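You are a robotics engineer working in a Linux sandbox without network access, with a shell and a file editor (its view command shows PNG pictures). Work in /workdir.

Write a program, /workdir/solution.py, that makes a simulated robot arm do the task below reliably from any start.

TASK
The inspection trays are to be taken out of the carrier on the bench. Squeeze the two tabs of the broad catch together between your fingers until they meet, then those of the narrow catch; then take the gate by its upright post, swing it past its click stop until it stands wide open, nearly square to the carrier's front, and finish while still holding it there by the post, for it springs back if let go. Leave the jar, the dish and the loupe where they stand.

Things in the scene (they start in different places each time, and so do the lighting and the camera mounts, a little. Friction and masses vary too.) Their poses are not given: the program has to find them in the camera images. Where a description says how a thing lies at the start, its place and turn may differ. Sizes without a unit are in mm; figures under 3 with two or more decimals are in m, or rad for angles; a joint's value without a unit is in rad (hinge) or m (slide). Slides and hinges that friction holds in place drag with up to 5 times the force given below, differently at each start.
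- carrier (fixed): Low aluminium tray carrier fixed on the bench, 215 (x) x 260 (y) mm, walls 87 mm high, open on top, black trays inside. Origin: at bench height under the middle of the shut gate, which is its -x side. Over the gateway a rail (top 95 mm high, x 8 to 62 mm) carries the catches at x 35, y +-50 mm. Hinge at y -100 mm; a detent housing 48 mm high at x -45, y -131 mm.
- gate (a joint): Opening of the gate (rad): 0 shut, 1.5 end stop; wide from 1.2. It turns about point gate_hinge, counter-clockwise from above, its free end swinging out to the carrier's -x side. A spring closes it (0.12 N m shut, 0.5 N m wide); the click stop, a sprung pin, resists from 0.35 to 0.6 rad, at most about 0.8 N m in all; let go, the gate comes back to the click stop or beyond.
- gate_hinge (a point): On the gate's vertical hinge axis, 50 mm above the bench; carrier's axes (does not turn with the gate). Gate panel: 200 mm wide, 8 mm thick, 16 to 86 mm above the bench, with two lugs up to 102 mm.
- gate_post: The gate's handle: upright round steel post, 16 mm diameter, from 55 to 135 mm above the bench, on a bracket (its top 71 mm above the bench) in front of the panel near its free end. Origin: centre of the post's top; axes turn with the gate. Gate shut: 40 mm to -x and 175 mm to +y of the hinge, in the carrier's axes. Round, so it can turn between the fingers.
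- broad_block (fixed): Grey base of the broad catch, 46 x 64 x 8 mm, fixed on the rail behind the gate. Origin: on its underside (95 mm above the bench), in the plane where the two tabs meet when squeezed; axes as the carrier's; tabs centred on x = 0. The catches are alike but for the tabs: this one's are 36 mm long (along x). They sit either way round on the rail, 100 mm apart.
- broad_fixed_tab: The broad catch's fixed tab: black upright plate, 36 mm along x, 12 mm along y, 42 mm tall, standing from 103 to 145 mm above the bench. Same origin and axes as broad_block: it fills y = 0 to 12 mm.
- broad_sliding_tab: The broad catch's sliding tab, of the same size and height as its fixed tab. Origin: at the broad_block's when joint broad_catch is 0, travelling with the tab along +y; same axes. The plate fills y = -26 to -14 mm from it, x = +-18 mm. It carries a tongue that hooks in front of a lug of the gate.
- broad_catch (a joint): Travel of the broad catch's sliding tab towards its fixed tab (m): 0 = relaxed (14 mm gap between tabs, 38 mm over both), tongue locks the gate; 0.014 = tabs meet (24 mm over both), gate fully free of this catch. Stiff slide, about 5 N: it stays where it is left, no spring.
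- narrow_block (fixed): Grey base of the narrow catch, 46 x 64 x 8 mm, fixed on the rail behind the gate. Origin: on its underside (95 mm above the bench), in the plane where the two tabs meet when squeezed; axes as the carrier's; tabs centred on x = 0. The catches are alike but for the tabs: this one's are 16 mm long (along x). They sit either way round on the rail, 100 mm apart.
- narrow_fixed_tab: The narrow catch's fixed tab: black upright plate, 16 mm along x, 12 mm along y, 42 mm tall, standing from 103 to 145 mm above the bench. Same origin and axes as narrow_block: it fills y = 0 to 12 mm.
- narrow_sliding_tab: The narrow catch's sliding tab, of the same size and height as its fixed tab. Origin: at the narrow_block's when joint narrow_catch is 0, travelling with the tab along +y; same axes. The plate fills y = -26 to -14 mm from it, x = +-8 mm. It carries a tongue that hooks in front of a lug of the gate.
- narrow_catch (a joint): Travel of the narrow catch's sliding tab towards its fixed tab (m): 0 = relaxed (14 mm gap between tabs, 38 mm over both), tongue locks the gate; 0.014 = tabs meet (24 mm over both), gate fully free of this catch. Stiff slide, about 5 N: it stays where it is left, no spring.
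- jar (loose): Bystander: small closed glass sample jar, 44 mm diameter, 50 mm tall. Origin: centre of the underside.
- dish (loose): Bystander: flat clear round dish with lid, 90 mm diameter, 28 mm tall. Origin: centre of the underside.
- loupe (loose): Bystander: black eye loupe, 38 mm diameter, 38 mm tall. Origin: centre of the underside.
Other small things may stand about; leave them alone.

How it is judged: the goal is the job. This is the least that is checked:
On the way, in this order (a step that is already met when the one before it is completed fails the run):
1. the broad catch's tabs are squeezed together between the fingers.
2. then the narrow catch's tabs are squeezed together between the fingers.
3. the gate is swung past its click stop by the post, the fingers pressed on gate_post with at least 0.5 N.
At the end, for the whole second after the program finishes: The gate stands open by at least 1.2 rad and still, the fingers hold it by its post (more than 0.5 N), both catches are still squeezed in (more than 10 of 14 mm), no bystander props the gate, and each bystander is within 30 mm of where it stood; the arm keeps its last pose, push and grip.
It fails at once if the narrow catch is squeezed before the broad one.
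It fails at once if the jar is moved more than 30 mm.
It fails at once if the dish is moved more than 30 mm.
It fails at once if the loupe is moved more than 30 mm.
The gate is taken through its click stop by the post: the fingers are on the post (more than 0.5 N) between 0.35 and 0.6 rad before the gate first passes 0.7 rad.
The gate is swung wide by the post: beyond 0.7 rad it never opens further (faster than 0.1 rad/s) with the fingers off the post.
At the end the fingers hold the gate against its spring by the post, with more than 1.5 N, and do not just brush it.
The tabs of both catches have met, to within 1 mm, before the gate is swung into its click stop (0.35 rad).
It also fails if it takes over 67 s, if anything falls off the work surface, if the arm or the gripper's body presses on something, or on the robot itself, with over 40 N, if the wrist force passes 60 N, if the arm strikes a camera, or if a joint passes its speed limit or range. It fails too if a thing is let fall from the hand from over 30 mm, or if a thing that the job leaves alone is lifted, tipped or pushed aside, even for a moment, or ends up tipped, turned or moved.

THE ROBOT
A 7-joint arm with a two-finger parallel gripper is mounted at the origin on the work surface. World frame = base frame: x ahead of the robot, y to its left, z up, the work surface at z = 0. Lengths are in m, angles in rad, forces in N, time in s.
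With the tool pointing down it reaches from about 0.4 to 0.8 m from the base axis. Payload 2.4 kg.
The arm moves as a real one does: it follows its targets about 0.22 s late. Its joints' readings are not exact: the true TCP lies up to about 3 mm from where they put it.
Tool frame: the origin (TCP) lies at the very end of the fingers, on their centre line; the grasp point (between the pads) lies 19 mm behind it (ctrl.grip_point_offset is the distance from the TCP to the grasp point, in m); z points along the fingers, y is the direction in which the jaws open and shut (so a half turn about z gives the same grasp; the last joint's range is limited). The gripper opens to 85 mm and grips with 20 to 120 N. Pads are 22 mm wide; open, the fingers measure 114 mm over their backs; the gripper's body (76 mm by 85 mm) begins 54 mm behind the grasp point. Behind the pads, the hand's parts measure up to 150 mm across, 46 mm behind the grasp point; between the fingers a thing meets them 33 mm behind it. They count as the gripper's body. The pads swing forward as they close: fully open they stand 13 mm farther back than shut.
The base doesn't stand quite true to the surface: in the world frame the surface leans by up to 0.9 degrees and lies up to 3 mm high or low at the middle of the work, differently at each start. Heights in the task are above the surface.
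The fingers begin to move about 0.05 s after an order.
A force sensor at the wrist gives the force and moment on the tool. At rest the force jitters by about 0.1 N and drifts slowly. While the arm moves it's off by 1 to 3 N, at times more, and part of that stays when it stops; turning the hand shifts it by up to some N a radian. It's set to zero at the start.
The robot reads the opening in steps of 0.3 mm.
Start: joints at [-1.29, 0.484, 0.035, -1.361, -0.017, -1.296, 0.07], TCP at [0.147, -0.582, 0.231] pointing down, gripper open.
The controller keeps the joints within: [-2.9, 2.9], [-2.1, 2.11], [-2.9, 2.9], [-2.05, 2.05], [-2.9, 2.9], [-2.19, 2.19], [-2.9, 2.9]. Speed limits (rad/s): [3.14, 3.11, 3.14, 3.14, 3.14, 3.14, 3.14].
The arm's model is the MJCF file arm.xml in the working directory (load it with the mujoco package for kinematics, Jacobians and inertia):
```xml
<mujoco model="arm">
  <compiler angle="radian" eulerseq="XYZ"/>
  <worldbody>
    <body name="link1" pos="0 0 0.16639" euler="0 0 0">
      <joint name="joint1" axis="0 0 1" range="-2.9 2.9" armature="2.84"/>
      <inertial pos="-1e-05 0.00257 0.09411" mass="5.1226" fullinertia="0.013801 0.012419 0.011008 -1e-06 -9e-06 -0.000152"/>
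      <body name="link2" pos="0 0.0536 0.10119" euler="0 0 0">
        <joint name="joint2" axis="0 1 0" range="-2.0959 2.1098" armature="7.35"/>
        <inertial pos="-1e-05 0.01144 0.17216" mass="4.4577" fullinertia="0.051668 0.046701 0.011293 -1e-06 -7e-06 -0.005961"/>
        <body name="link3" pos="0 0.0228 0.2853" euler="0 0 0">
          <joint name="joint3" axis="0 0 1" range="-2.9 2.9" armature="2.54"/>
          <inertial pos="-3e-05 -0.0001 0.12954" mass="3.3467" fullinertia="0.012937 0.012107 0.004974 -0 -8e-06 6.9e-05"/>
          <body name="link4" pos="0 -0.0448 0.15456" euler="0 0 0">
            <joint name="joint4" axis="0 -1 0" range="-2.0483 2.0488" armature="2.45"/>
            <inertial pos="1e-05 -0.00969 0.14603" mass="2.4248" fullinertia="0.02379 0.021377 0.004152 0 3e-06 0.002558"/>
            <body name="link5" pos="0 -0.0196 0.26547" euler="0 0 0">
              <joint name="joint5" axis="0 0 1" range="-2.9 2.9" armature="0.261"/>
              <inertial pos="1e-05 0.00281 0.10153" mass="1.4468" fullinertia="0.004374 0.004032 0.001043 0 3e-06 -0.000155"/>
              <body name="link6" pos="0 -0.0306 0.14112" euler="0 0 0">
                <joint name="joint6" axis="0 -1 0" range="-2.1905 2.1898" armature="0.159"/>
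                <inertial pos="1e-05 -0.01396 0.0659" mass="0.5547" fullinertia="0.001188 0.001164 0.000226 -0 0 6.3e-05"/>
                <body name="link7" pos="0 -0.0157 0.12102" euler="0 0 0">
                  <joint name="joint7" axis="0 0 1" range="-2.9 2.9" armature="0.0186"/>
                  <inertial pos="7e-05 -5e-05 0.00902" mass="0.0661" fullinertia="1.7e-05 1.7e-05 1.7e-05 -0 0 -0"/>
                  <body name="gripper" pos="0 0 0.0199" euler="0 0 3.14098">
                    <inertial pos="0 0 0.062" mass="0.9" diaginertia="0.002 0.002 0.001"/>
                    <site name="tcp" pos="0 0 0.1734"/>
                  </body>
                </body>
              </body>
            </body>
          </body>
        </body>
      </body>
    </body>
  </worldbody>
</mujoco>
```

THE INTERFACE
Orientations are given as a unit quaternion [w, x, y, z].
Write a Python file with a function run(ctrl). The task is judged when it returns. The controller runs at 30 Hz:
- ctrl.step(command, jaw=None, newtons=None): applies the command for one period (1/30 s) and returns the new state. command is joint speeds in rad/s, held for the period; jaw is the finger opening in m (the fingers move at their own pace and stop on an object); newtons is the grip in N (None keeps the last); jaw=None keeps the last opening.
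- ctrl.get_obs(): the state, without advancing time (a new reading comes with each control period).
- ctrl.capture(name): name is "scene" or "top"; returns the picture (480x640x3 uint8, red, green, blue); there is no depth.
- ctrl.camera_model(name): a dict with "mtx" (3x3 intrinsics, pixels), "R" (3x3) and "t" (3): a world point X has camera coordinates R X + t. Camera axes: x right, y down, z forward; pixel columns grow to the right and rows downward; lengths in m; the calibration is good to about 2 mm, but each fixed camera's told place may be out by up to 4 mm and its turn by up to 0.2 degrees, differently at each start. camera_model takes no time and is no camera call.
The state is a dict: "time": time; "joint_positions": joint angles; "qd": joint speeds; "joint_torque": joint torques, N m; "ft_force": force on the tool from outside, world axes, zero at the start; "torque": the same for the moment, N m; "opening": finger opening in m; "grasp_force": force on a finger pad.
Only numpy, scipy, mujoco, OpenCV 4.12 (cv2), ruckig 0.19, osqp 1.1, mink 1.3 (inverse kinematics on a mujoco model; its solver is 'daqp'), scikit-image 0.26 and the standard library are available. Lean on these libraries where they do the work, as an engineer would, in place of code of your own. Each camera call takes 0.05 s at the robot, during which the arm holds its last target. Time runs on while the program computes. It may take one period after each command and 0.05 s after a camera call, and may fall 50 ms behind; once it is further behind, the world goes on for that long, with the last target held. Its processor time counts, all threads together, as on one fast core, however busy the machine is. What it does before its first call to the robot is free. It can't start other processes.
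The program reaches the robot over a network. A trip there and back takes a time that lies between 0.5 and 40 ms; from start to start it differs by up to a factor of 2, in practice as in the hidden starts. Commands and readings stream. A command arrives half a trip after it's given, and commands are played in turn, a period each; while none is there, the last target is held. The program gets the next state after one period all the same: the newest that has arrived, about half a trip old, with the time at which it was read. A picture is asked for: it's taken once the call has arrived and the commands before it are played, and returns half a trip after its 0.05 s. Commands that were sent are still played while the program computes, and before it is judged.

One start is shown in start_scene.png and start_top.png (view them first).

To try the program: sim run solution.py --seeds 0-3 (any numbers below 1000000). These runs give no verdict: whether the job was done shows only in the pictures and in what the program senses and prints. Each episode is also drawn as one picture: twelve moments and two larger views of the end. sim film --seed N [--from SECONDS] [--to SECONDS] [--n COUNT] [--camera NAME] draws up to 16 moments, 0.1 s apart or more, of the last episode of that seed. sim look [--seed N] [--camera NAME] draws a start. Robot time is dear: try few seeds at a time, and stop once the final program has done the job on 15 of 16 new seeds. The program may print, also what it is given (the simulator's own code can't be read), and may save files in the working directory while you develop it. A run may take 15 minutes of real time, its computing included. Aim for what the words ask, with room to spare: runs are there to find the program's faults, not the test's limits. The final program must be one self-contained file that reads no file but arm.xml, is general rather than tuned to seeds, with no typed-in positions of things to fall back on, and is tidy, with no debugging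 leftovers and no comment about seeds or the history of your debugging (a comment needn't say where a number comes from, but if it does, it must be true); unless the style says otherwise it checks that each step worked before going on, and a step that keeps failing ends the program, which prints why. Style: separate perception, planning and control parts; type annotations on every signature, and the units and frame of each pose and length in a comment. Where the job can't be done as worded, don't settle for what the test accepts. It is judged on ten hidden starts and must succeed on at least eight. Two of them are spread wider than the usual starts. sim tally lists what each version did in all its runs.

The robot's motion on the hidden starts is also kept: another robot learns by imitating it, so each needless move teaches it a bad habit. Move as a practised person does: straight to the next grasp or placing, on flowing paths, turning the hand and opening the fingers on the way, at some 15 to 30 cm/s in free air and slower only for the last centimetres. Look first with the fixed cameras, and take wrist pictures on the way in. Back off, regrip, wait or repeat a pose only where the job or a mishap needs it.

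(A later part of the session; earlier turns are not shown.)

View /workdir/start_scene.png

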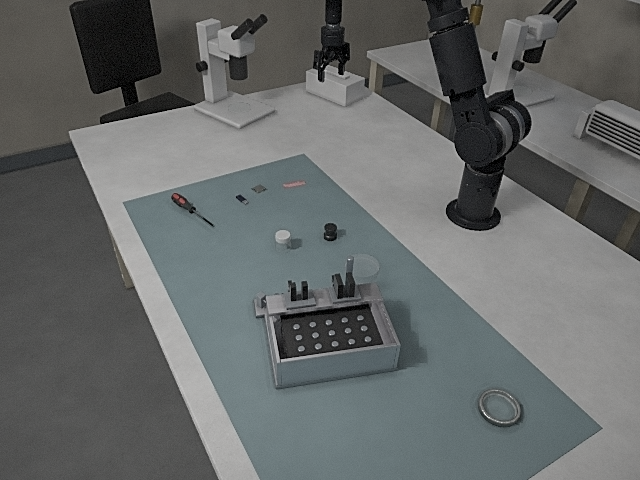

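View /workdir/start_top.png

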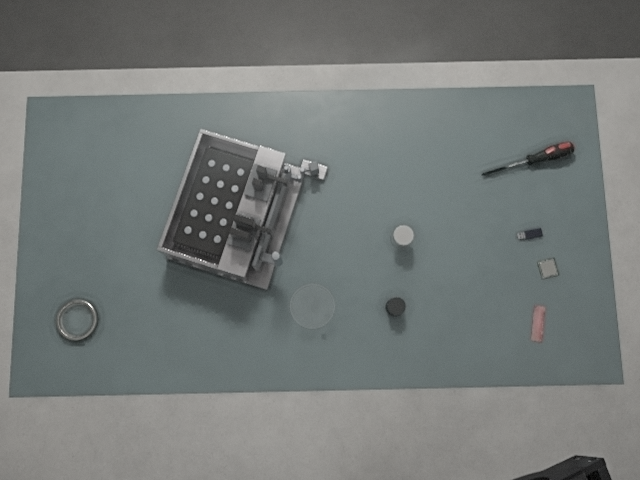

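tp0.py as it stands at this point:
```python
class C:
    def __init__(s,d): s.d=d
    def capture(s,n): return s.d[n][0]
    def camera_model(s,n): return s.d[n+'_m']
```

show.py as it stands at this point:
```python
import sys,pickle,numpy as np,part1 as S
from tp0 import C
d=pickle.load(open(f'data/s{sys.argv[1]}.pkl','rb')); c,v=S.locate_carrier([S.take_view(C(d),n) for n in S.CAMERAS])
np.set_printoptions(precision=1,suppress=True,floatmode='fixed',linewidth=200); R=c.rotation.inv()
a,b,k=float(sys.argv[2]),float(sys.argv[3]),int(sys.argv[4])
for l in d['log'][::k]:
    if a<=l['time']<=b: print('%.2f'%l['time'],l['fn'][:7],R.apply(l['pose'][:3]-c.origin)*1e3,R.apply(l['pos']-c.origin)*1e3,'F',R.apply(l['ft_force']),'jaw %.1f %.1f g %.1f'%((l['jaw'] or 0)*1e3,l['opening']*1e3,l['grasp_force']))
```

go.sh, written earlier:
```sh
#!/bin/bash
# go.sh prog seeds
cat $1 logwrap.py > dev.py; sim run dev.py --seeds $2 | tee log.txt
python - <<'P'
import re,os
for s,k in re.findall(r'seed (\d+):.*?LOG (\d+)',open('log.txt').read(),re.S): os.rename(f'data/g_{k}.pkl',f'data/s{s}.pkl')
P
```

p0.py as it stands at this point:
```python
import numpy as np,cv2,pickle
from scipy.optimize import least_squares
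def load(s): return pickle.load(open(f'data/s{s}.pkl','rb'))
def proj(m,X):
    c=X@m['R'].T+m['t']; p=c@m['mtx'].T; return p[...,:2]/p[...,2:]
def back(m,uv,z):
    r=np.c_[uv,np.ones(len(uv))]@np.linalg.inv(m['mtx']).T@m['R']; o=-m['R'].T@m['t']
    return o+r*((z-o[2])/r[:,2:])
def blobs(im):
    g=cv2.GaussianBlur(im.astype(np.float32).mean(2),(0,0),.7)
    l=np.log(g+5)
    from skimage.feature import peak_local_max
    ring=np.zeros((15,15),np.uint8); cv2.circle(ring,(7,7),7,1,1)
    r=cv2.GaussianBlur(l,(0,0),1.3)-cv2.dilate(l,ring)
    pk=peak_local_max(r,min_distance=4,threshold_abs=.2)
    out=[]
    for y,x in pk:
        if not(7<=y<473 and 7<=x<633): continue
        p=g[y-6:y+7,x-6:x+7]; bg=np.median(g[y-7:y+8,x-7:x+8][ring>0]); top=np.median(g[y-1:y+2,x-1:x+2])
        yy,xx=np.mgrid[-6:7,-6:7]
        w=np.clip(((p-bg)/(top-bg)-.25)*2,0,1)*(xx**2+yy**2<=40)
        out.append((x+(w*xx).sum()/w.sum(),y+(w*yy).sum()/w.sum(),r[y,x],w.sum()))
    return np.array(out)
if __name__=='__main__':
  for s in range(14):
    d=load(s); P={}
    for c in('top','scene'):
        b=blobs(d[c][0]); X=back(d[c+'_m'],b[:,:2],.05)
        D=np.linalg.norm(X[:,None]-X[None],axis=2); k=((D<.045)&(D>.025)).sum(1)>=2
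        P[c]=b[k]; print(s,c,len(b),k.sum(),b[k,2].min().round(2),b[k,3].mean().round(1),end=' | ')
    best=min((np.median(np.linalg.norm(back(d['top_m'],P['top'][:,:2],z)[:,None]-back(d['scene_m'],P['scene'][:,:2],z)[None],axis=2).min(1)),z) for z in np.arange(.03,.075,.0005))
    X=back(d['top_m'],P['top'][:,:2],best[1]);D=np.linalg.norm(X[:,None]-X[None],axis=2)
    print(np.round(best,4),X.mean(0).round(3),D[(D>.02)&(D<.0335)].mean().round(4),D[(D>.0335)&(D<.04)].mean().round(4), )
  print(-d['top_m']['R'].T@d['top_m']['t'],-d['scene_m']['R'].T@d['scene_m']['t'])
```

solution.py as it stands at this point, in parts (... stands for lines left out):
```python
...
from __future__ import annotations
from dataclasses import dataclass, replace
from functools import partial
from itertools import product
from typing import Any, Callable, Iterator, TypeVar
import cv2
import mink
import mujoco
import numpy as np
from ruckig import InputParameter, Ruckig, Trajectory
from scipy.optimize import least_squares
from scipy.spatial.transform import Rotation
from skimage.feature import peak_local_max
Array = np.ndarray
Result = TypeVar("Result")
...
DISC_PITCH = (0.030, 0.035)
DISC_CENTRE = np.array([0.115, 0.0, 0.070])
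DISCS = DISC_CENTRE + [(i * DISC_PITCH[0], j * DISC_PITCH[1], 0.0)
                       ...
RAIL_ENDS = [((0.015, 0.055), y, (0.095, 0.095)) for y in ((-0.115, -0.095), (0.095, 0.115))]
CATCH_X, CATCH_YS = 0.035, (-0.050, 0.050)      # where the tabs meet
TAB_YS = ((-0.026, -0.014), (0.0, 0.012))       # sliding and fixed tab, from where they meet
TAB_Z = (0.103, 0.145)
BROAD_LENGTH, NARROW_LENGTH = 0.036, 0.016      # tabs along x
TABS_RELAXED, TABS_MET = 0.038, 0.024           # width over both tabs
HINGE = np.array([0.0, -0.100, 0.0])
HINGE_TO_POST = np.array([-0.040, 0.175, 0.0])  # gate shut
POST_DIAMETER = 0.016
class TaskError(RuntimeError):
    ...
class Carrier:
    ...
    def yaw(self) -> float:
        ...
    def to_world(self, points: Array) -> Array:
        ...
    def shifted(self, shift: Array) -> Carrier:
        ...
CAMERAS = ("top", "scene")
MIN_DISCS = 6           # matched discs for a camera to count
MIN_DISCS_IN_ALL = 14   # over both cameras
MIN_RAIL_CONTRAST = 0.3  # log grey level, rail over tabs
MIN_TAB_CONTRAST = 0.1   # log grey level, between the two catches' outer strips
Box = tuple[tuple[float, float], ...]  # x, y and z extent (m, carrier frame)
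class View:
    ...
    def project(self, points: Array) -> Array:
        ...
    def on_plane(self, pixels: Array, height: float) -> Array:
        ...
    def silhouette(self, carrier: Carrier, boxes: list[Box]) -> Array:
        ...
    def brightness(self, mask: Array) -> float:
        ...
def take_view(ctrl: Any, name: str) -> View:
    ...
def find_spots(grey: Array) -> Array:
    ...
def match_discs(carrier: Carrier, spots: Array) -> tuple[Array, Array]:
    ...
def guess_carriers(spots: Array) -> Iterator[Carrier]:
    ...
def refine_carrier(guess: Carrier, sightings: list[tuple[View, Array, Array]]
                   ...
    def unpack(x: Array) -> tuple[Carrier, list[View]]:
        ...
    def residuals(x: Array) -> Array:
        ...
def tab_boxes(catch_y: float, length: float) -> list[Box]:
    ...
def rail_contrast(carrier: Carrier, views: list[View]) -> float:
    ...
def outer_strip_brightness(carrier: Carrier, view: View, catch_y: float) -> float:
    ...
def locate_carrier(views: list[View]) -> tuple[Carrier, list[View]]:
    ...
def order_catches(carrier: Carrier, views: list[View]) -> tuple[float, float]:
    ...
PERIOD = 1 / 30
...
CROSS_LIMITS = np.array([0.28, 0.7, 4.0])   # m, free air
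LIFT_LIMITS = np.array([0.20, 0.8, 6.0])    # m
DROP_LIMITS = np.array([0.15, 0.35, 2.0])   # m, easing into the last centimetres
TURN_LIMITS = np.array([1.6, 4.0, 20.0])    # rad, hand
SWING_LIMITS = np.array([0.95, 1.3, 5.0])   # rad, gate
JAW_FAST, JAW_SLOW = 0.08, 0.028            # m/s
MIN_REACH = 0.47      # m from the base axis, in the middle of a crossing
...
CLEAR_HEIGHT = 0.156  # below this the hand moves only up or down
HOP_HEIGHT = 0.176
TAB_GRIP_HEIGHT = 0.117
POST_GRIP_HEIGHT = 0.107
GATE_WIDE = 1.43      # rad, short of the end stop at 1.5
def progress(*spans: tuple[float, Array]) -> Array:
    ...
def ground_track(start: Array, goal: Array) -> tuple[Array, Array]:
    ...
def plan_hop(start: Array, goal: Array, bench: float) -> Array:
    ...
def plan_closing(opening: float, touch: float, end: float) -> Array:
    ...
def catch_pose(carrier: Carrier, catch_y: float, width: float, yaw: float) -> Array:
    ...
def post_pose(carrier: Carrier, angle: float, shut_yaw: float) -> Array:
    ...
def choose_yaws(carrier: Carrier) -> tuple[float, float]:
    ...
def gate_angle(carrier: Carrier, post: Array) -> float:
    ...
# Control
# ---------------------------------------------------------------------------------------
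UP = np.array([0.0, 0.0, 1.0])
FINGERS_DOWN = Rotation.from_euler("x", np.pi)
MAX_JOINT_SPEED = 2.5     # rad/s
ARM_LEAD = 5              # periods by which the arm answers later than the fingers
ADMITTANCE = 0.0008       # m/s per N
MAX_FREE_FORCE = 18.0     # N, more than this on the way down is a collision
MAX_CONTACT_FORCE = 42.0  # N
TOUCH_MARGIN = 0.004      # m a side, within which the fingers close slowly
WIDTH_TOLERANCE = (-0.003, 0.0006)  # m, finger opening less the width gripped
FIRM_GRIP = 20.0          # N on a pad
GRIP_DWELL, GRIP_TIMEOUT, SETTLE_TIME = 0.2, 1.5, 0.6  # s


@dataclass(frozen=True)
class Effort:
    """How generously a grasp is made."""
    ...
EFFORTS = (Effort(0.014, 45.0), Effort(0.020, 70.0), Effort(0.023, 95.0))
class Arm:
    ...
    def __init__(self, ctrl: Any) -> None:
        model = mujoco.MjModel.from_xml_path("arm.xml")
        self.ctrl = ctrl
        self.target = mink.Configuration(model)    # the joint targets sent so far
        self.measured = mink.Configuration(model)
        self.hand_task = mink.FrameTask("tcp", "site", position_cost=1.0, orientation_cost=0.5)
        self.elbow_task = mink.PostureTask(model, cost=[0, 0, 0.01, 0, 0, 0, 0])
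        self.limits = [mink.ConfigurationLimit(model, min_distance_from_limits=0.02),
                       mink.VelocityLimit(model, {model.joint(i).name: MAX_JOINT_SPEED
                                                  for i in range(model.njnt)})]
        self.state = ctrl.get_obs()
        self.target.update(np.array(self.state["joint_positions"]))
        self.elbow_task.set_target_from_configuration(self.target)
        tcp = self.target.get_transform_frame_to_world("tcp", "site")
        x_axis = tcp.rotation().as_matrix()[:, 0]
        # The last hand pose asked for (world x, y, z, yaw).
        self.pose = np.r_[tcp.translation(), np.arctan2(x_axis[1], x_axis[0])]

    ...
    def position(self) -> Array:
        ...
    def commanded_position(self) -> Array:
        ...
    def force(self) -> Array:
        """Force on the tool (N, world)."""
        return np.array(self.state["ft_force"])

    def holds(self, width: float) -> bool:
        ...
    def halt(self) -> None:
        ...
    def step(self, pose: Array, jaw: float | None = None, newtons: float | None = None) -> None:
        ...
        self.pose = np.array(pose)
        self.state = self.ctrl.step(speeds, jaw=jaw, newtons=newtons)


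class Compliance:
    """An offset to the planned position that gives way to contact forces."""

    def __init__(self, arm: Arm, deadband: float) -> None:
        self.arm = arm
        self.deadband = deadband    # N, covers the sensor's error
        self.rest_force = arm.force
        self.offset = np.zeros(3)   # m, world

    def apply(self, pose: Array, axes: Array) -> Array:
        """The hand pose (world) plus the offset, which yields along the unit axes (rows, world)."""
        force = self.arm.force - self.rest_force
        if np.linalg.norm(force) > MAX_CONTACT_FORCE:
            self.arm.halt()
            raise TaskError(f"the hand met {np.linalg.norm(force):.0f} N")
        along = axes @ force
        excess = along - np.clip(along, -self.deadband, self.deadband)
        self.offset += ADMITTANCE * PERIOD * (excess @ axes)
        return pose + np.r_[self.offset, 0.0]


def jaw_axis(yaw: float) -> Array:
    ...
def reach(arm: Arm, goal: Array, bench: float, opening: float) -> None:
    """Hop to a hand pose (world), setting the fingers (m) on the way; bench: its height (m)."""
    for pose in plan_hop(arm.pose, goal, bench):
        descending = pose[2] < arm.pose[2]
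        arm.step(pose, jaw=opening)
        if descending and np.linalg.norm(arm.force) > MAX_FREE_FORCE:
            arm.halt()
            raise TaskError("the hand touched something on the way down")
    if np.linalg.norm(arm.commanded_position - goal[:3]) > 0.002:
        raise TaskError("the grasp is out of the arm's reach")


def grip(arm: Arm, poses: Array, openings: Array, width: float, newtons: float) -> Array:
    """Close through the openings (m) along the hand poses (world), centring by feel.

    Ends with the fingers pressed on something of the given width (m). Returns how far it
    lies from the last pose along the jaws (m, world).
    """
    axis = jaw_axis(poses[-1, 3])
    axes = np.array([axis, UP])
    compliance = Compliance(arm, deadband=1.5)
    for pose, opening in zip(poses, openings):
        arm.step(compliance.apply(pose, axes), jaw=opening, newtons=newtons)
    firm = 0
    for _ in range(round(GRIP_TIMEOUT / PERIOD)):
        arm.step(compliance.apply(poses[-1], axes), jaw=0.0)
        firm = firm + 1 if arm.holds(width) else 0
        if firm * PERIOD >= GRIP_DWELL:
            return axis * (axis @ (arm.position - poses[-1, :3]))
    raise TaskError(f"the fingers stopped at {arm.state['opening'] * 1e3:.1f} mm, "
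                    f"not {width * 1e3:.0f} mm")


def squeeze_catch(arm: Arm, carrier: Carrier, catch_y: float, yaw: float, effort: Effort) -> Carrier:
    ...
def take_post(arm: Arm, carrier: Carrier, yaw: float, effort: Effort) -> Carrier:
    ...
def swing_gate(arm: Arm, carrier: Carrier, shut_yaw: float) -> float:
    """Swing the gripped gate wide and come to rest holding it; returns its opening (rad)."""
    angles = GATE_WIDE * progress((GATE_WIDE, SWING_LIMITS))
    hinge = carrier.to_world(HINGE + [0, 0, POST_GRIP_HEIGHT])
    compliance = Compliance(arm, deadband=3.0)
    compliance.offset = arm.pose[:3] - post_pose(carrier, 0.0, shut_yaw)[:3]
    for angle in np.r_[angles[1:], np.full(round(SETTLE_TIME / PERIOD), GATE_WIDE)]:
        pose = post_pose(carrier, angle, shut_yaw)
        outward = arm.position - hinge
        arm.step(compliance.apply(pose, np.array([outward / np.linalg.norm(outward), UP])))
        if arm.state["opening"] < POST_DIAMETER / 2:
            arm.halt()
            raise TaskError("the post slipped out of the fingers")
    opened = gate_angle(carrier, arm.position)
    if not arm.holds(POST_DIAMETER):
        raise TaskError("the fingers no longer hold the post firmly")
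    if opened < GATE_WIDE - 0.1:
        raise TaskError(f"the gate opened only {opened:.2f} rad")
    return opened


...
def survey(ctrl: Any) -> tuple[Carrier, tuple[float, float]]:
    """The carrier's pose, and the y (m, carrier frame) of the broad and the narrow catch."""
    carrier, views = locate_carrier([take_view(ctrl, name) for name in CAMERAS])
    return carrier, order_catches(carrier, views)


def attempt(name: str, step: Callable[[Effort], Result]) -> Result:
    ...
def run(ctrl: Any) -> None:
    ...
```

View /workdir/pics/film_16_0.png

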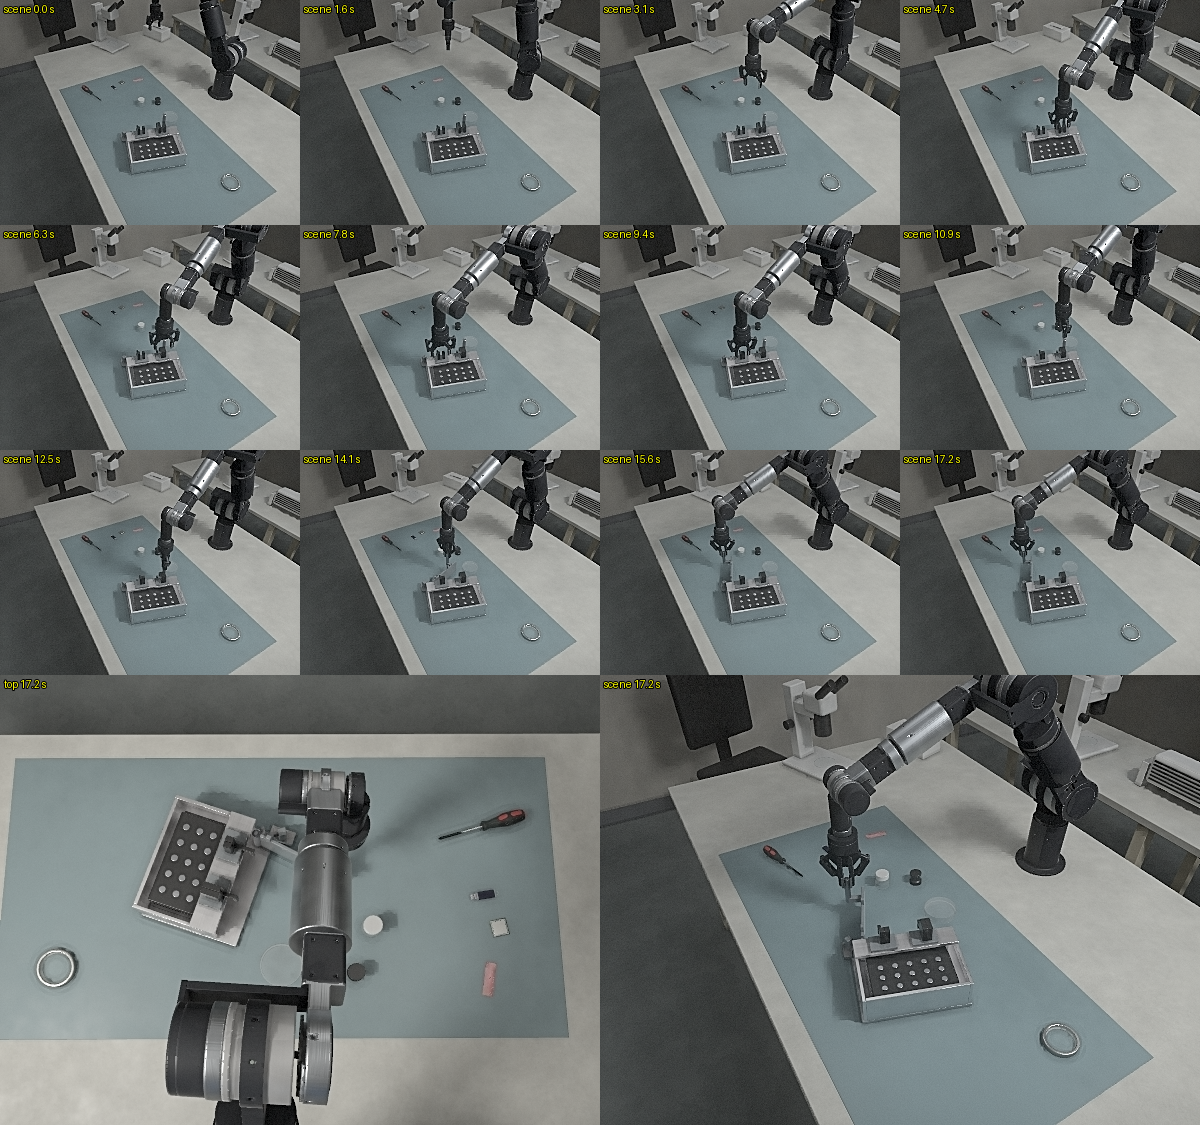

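```bash
cd /workdir; python - <<'E'
s=open('solution.py').read()
def r(a,b):
    global s
    assert s.count(a)==1,a
    s=s.replace(a,b)
r("        self.state = ctrl.get_obs()\n","        self.state = ctrl.get_obs()\n        self.force_zero = np.zeros(3)  # N, world: what the sensor reads when nothing is touched\n")
r('''        return np.array(self.state["ft_force"])
''','''        return np.array(self.state["ft_force"]) - self.force_zero

    def tare(self) -> None:
        """Take the present force reading as zero."""
        self.force_zero = np.array(self.state["ft_force"])
''')
r("        self.rest_force = arm.force\n","")
r("self.arm.force - self.rest_force","self.arm.force")
r('''        raise TaskError("the grasp is out of the arm's reach")
''','''        raise TaskError("the grasp is out of the arm's reach")
    arm.tare()
''')
r("(-0.003, 0.0006)  # m, finger opening less the width gripped","(-0.005, 0.0005)  # m, opening less the width gripped; reads low under load")
r("FIRM_GRIP = 20.0          # N on a pad","FIRM_GRIP = 32.0          # N on a pad, more than a catch's slide can drag")
r('''    def __init__(self, arm: Arm, deadband: float) -> None:''','''    def __init__(self, arm: Arm, deadband: float, planned: Array) -> None:
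        """planned: the hand pose (world) at which the plan begins."""''')
r("self.offset = np.zeros(3)   # m, world","self.offset = arm.pose[:3] - planned[:3]  # m, world")
r("Compliance(arm, deadband=1.5)","Compliance(arm, GRIP_DEADBAND, poses[0])")
r('''Compliance(arm, deadband=3.0)
    compliance.offset = arm.pose[:3] - post_pose(carrier, 0.0, shut_yaw)[:3]
''','''Compliance(arm, SWING_DEADBAND, post_pose(carrier, 0.0, shut_yaw))
''')
r("MAX_FREE_FORCE = 18.0 ","GRIP_DEADBAND, SWING_DEADBAND = 1.5, 3.0  # N\nMAX_FREE_FORCE = 12.0 ")
open('solution.py','w').write(s)
E
cat > mock.py <<'E'
import numpy as np,solution as S,time,pickle,cv2
from tp0 import C
class M:
    def __init__(s): s.q=np.array([-1.29,0.484,0.035,-1.361,-0.017,-1.296,0.07]); s.Q=[];s.V=[]
    def get_obs(s): return dict(joint_positions=s.q.copy(),ft_force=np.zeros(3))
    def step(s,v,jaw=None,newtons=None): s.q=s.q+v/30; s.Q.append(s.q); s.V.append(v); return s.get_obs()
for x,y,a in[(.65,.05,43),(.476,.353,110),(.72,.0,25),(.42,.42,125),(.6,-.15,30),(.5,.15,95),(.7,.25,60),(.48,.1,60)]:
    c=S.Carrier(np.array([x,y,0]),S.Rotation.from_euler('z',a,degrees=True)); m=M(); arm=S.Arm(m); y1,y2=S.choose_yaws(c); e=0;t=time.process_time()
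    for g in(S.catch_pose(c,.05,.04,y1),S.catch_pose(c,-.05,.04,y1),S.post_pose(c,0,y2),None):
        for p in (S.plan_hop(arm.pose,g,0) if g is not None else [S.post_pose(c,1.43*u,y2) for u in S.progress((1.43,S.SWING_LIMITS))]):
            arm.step(p); e=max(e,np.linalg.norm(arm.commanded_position-p[:3]))
    print(x,y,a,'err mm %.2f'%(e*1e3),np.abs(m.Q).max(0).round(2),np.abs(m.V).max().round(2),'ms/step %.2f'%((time.process_time()-t)/len(m.Q)*1e3))
U,V=np.meshgrid(np.arange(-.4,.1,.001),np.arange(-.25,.25,.001));T=[]
for s in range(14):
    d=pickle.load(open(f'data/s{s}.pkl','rb')); c,v=S.locate_carrier([S.take_view(C(d),n) for n in S.CAMERAS])
    uv=v[0].project(c.to_world(np.c_[U.ravel(),V.ravel(),np.full(U.size,.03)])).reshape(*U.shape,2).astype(np.float32)
    im=cv2.remap(d['top'][0],uv[...,0],uv[...,1],1)[:,:,::-1].copy(); cv2.ellipse(im,(400,150),(200,200),0,90,176,(0,0,255)); T.append(cv2.resize(im,(375,375)))
T.append(T[0]*0); cv2.imwrite('z.png',np.vstack([np.hstack(T[i:i+5]) for i in(0,5,10)]))
E
python mock.py
for e in "0.007,0.007,-0.004" "-0.007,-0.007,0.004"; do sed "s/    return carrier, order_catches(carrier, views)/    return carrier.shifted(carrier.rotation.apply([$e])), order_catches(carrier, views)/" solution.py > inj.py; ./go.sh inj.py 11; python show.py 11 13 30 12; done
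```

View /workdir/z.png

```text
0.65 0.05 43 err mm 0.16 [1.29 0.84 0.04 1.76 0.03 1.35 1.03] 1.69 ms/step 0.12
0.476 0.353 110 err mm 0.13 [1.29 0.77 0.04 1.8  0.03 1.3  1.38] 1.54 ms/step 0.12
0.72 0.0 25 err mm 0.19 [1.29 1.01 0.04 1.66 0.03 1.52 1.28] 1.73 ms/step 0.12
0.42 0.42 125 err mm 0.13 [1.29 0.82 0.04 1.78 0.03 1.3  1.47] 1.51 ms/step 0.12
0.6 -0.15 30 err mm 0.16 [1.29 0.76 0.04 1.79 0.03 1.3  0.93] 1.67 ms/step 0.13
0.5 0.15 95 err mm 0.13 [1.29 0.66 0.04 1.99 0.02 1.3  1.47] 1.51 ms/step 0.12
0.7 0.25 60 err mm 0.21 [1.29 1.14 0.04 1.78 0.03 1.66 0.98] 1.67 ms/step 0.12
0.48 0.1 60 err mm 0.49 [1.29 0.5  0.4  2.03 0.16 1.3  1.05] 1.68 ms/step 0.12
seed 11: ran (16.99 s)
  peaks (forces smoothed over 0.04 s; joint_speed as a share of its limit): {'wrist_N': 16.02, 'joint_speed': 0.47}
  printed:
    broad catch squeezed to 22.6 mm
    narrow catch squeezed to 22.9 mm
    holding the gate open at 1.42 rad with 47 N
    LOG 1799221647455675361
seed 11 drawn, picture: /workdir/pics/film_17_11.png
1 run
13.34 swing_g [-93.4  47.3 101.9] [-65.8  61.9 103.6] F [-1.2  6.0  0.2] jaw 0.0 15.0 g 45.8
13.74 swing_g [-142.8    1.9  101.9] [-116.5   30.4  103.5] F [-3.4  8.4  3.1] jaw 0.0 15.0 g 46.4
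14.14 swing_g [-171.2  -58.7  101.9] [-157.9  -23.3  103.7] F [-4.3  4.4 -2.9] jaw 0.0 15.0 g 46.2
14.54 swing_g [-177.2 -104.6  101.9] [-175.8  -81.9  103.8] F [-5.1  0.8 -1.8] jaw 0.0 15.0 g 46.3
14.94 swing_g [-176.7 -115.9  101.9] [-177.0 -112.5  103.9] F [-2.4  1.6 -0.1] jaw 0.0 15.0 g 46.2
15.34 swing_g [-177.1 -116.0  102.5] [-176.7 -116.8  103.8] F [-3.9  2.0  4.5] jaw 0.0 15.0 g 46.8
seed 11: ran (16.96 s)
  peaks (forces smoothed over 0.04 s; joint_speed as a share of its limit): {'wrist_N': 15.89, 'joint_speed': 0.47}
  printed:
    broad catch squeezed to 22.4 mm
    narrow catch squeezed to 22.4 mm
    holding the gate open at 1.45 rad with 48 N
    LOG 1799221667846293805
seed 11 drawn, picture: /workdir/pics/film_18_11.png
1 run
13.34 swing_g [-108.8   43.0  111.8] [-80.6  57.8 111.7] F [ 4.3 -4.3 -5.4] jaw 0.0 14.5 g 47.1
13.74 swing_g [-155.5   -6.2  111.4] [-129.0   21.9  111.6] F [ 6.6 -4.1 -3.6] jaw 0.0 14.5 g 47.4
14.14 swing_g [-179.3  -69.1  110.5] [-165.7  -33.8  111.6] F [ 6.3 -1.5 -1.6] jaw 0.0 14.5 g 47.9
14.54 swing_g [-182.5 -112.7  110.7] [-179.4  -91.0  111.7] F [ 4.4 -1.7  4.5] jaw 0.0 14.5 g 48.5
14.94 swing_g [-181.0 -121.8  111.3] [-179.3 -118.0  111.8] F [5.5 0.2 3.7] jaw 0.0 14.5 g 48.4
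15.34 swing_g [-180.3 -121.7  111.4] [-179.1 -121.1  111.9] F [5.4 0.8 2.4] jaw 0.0 14.5 g 48.3
```

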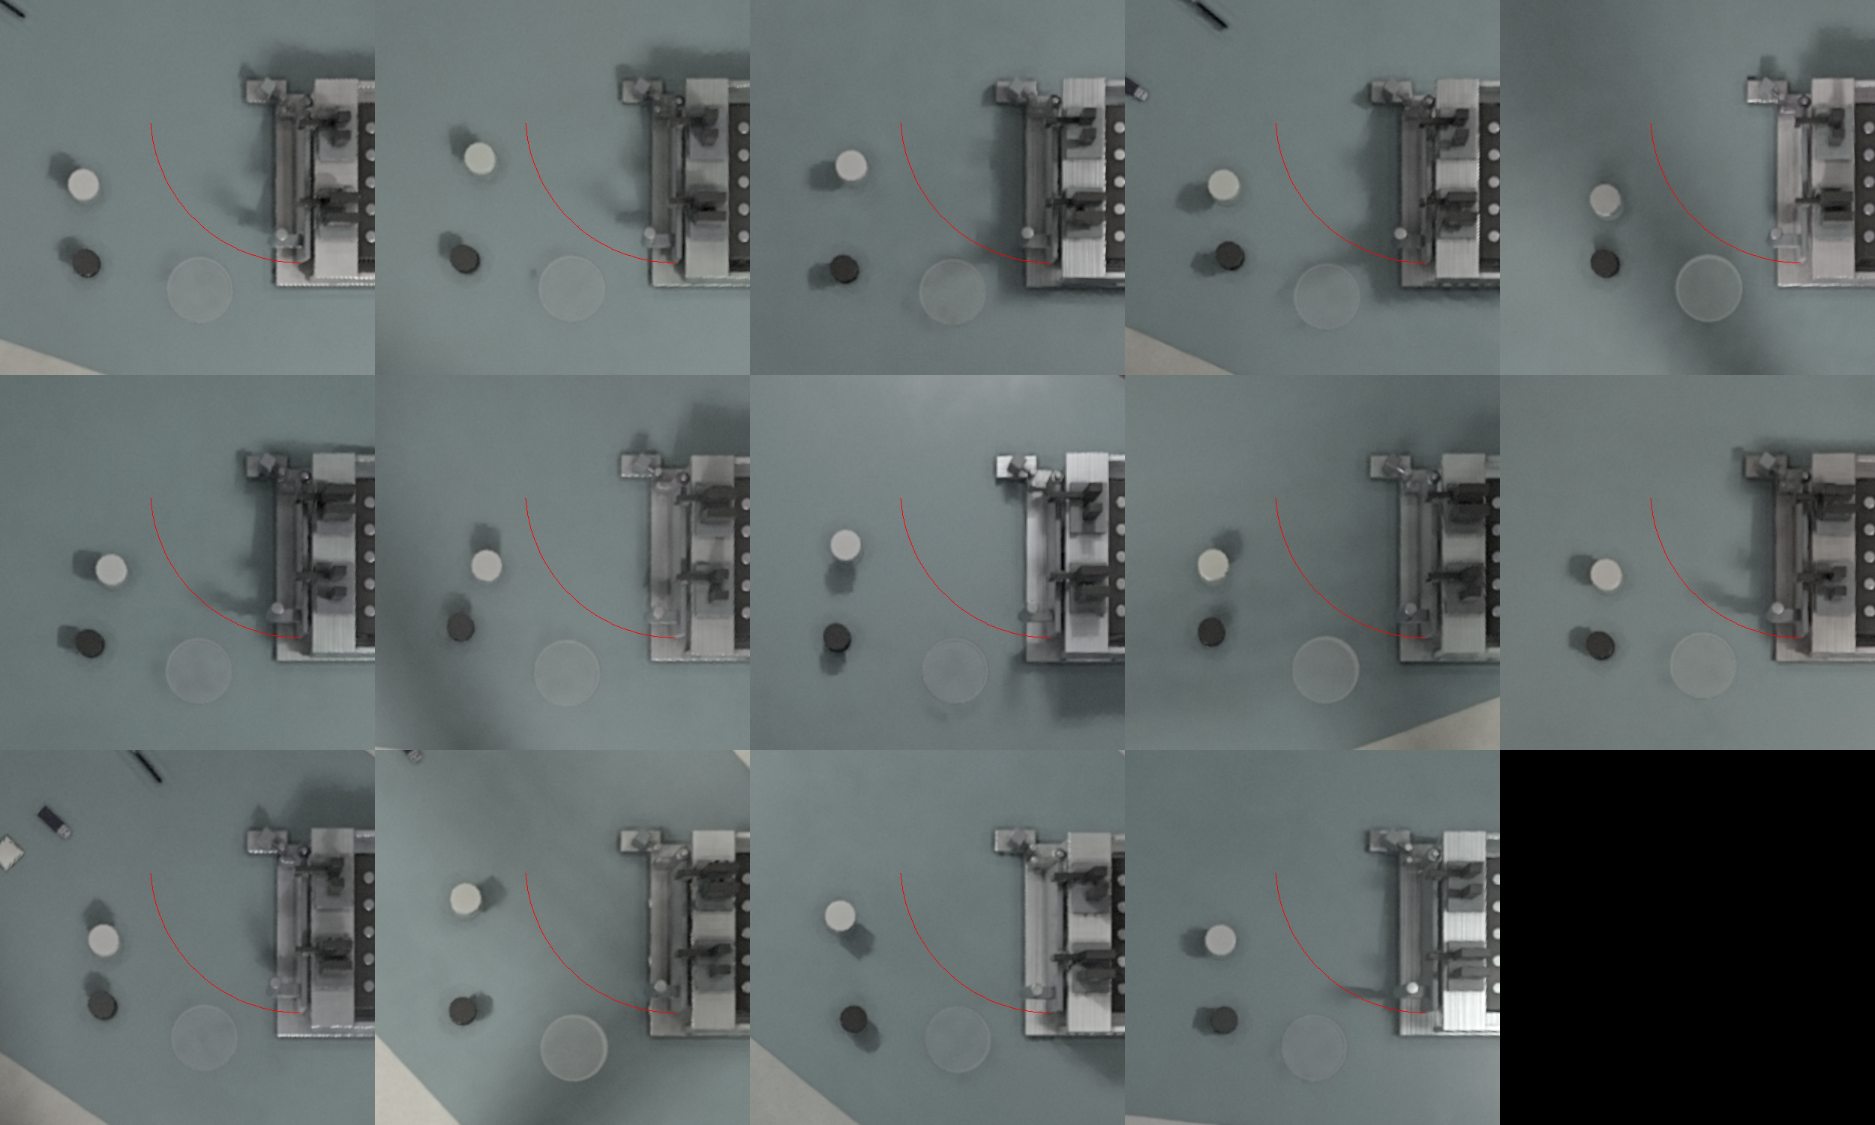

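```bash
cd /workdir; e="0,0.018,0"; sed "s/    return carrier, order_catches(carrier, views)/    return carrier.shifted(carrier.rotation.apply([$e])), order_catches(carrier, views)/" solution.py > inj.py; ./go.sh inj.py 3; python show.py 3 3.5 7.5 3
```

```text
seed 3: stopped at 4.04 s: the force at the wrist passed 60 N (4.04 s)
  peaks (forces smoothed over 0.04 s; joint_speed as a share of its limit): {'wrist_N': 60.57, 'joint_speed': 0.19}
seed 3 drawn, picture: /workdir/pics/film_19_3.png
1 run
3.54 run [ 35.1  39.7 150.4] [ 24.1  40.4 183.5] F [ 0.5  1.8 -0.8] jaw 68.0 68.1 g 0.0
3.64 run [ 35.0  39.8 137.4] [ 31.2  39.0 169.4] F [-0.2 -0.5  0.4] jaw 68.0 68.1 g 0.0
3.74 run [ 35.0  39.9 127.5] [ 33.4  39.2 154.8] F [ 0.1 -0.2  0.6] jaw 68.0 68.1 g 0.0
3.84 run [ 35.0  40.0 121.0] [ 33.9  39.6 141.6] F [-0.4  0.1 -0.6] jaw 68.0 68.1 g 0.0
3.94 run [ 35.0  40.0 117.7] [ 34.2  39.7 131.3] F [ 0.3  0.4 -0.1] jaw 68.0 68.1 g 0.0
4.04 run [ 35.0  40.0 117.0] [ 34.4  39.8 124.2] F [-0.9 -0.3 -0.6] jaw 68.0 68.1 g 0.0
4.14 run [ 35.0  40.0 117.0] [ 34.6  39.8 120.3] F [-0.5 -0.2 -1.1] jaw 0.0 68.1 g 0.0
4.24 run [ 35.0  40.0 117.0] [ 34.8  39.7 118.6] F [-0.2 -0.0 -0.5] jaw 0.0 68.1 g 0.0
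4.34 run [ 35.0  40.0 117.0] [ 35.0  39.7 117.9] F [-0.7  0.4 -0.5] jaw 0.0 68.1 g 0.0
4.44 run [ 35.0  40.0 117.0] [ 35.1  39.8 117.6] F [-0.7  0.5 -0.2] jaw 0.0 68.1 g 0.0
4.54 run [ 35.0  40.0 117.0] [ 35.0  39.8 117.4] F [-0.6  0.7 -0.1] jaw 0.0 68.1 g 0.0
4.64 run [ 35.0  40.0 117.0] [ 35.0  39.9 117.2] F [-0.5  0.7 -0.1] jaw 0.0 68.1 g 0.0
4.74 run [ 35.0  40.0 117.0] [ 35.0  39.9 117.2] F [-0.5  0.5 -0.1] jaw 0.0 68.1 g 0.0
4.84 run [ 35.0  40.0 117.0] [ 35.0  39.9 117.1] F [-0.4  0.7 -0.2] jaw 65.9 67.1 g 0.0
4.94 run [ 35.0  40.0 117.0] [ 35.0  39.9 117.1] F [-0.4  0.6 -0.2] jaw 63.8 65.0 g 0.0
5.04 run [ 35.0  40.0 117.0] [ 35.0  39.9 117.1] F [-0.4  0.6 -0.3] jaw 61.7 62.7 g 0.0
5.14 run [ 35.0  40.0 117.0] [ 35.0  39.9 117.1] F [-0.4  0.5 -0.2] jaw 59.6 60.7 g 0.0
5.24 run [ 35.0  40.0 117.0] [ 35.0  40.0 117.0] F [-0.4  0.5 -0.3] jaw 57.5 58.7 g 0.0
5.34 run [ 35.0  40.0 117.0] [ 35.0  40.0 117.0] F [-0.4  0.6 -0.4] jaw 55.4 56.6 g 0.0
5.44 run [ 35.0  40.0 117.0] [ 35.0  39.9 117.0] F [-0.3  0.5 -0.2] jaw 53.3 54.4 g 0.0
5.54 run [ 35.0  40.0 117.0] [ 35.0  40.0 117.0] F [-0.4  0.4 -0.4] jaw 51.2 52.3 g 0.0
5.64 run [ 35.0  40.0 117.0] [ 35.0  39.9 117.0] F [-0.4  0.4 -0.4] jaw 49.1 50.3 g 0.0
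5.74 run [ 35.0  40.0 117.0] [ 35.0  39.9 117.0] F [-0.2  0.4 -0.3] jaw 47.0 48.3 g 0.0
5.84 run [ 35.0  40.0 117.0] [ 35.0  39.9 117.0] F [-0.4  0.3 -0.3] jaw 44.9 46.0 g 0.0
5.94 run [ 35.0  40.0 117.0] [ 35.0  40.1 117.1] F [-0.4  7.1  5.5] jaw 42.8 43.9 g 3.2
6.04 run [ 35.0  40.0 117.0] [ 34.9  41.2 116.9] F [ 0.2 11.2  8.6] jaw 40.7 41.9 g 4.8
6.14 run [ 35.0  40.0 117.0] [ 34.9  42.2 116.8] F [ 0.2 14.8 12.1] jaw 38.6 39.9 g 6.8
6.24 run [ 35.0  40.0 117.0] [ 34.9  43.2 116.8] F [-0.3 13.6 12.1] jaw 37.9 38.1 g 6.7
6.34 run [ 35.0  40.0 117.0] [ 34.9  43.2 116.7] F [-0.6 12.9 11.8] jaw 37.9 38.1 g 6.6
6.44 run [ 35.0  40.0 117.0] [ 34.8  43.2 116.8] F [-0.6 12.8 11.7] jaw 37.9 38.1 g 6.5
6.54 run [ 35.0  40.0 117.0] [ 34.9  43.2 116.8] F [-0.6 12.9 11.7] jaw 37.9 38.1 g 6.5
6.64 run [ 35.0  40.0 117.0] [ 34.8  43.2 116.7] F [-0.7 13.0 11.8] jaw 37.9 38.1 g 6.5
6.74 run [ 35.0  42.0 117.0] [ 34.9  43.2 116.7] F [-0.6 12.9 11.8] jaw 37.9 38.1 g 6.5
6.84 run [ 35.0  42.0 117.0] [ 34.9  43.3 116.4] F [-0.7  8.3  6.5] jaw 37.9 38.1 g 4.0
6.94 run [ 35.0  42.0 117.0] [ 34.9  43.3 115.8] F [-0.4  5.3  3.6] jaw 37.9 37.8 g 2.5
7.04 run [ 35.0  42.0 117.0] [ 34.9  43.3 115.7] F [-0.9  4.8  2.8] jaw 37.9 37.8 g 2.3
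7.14 run [ 35.0  42.0 117.0] [ 34.9  43.3 115.8] F [-0.4  5.5  0.4] jaw 37.9 37.8 g 2.6
7.24 run [ 35.0  42.0 117.0] [ 34.9  43.3 115.8] F [-0.2  5.0 -0.3] jaw 37.9 37.8 g 2.5
7.34 run [ 35.0  42.0 117.0] [ 34.9  43.3 115.8] F [-0.4  5.2 -0.9] jaw 37.9 37.8 g 2.5
7.44 run [ 35.0  42.0 117.0] [ 35.0  42.3 116.0] F [-1.3  0.1 -0.6] jaw 60.0 42.7 g 0.0
```

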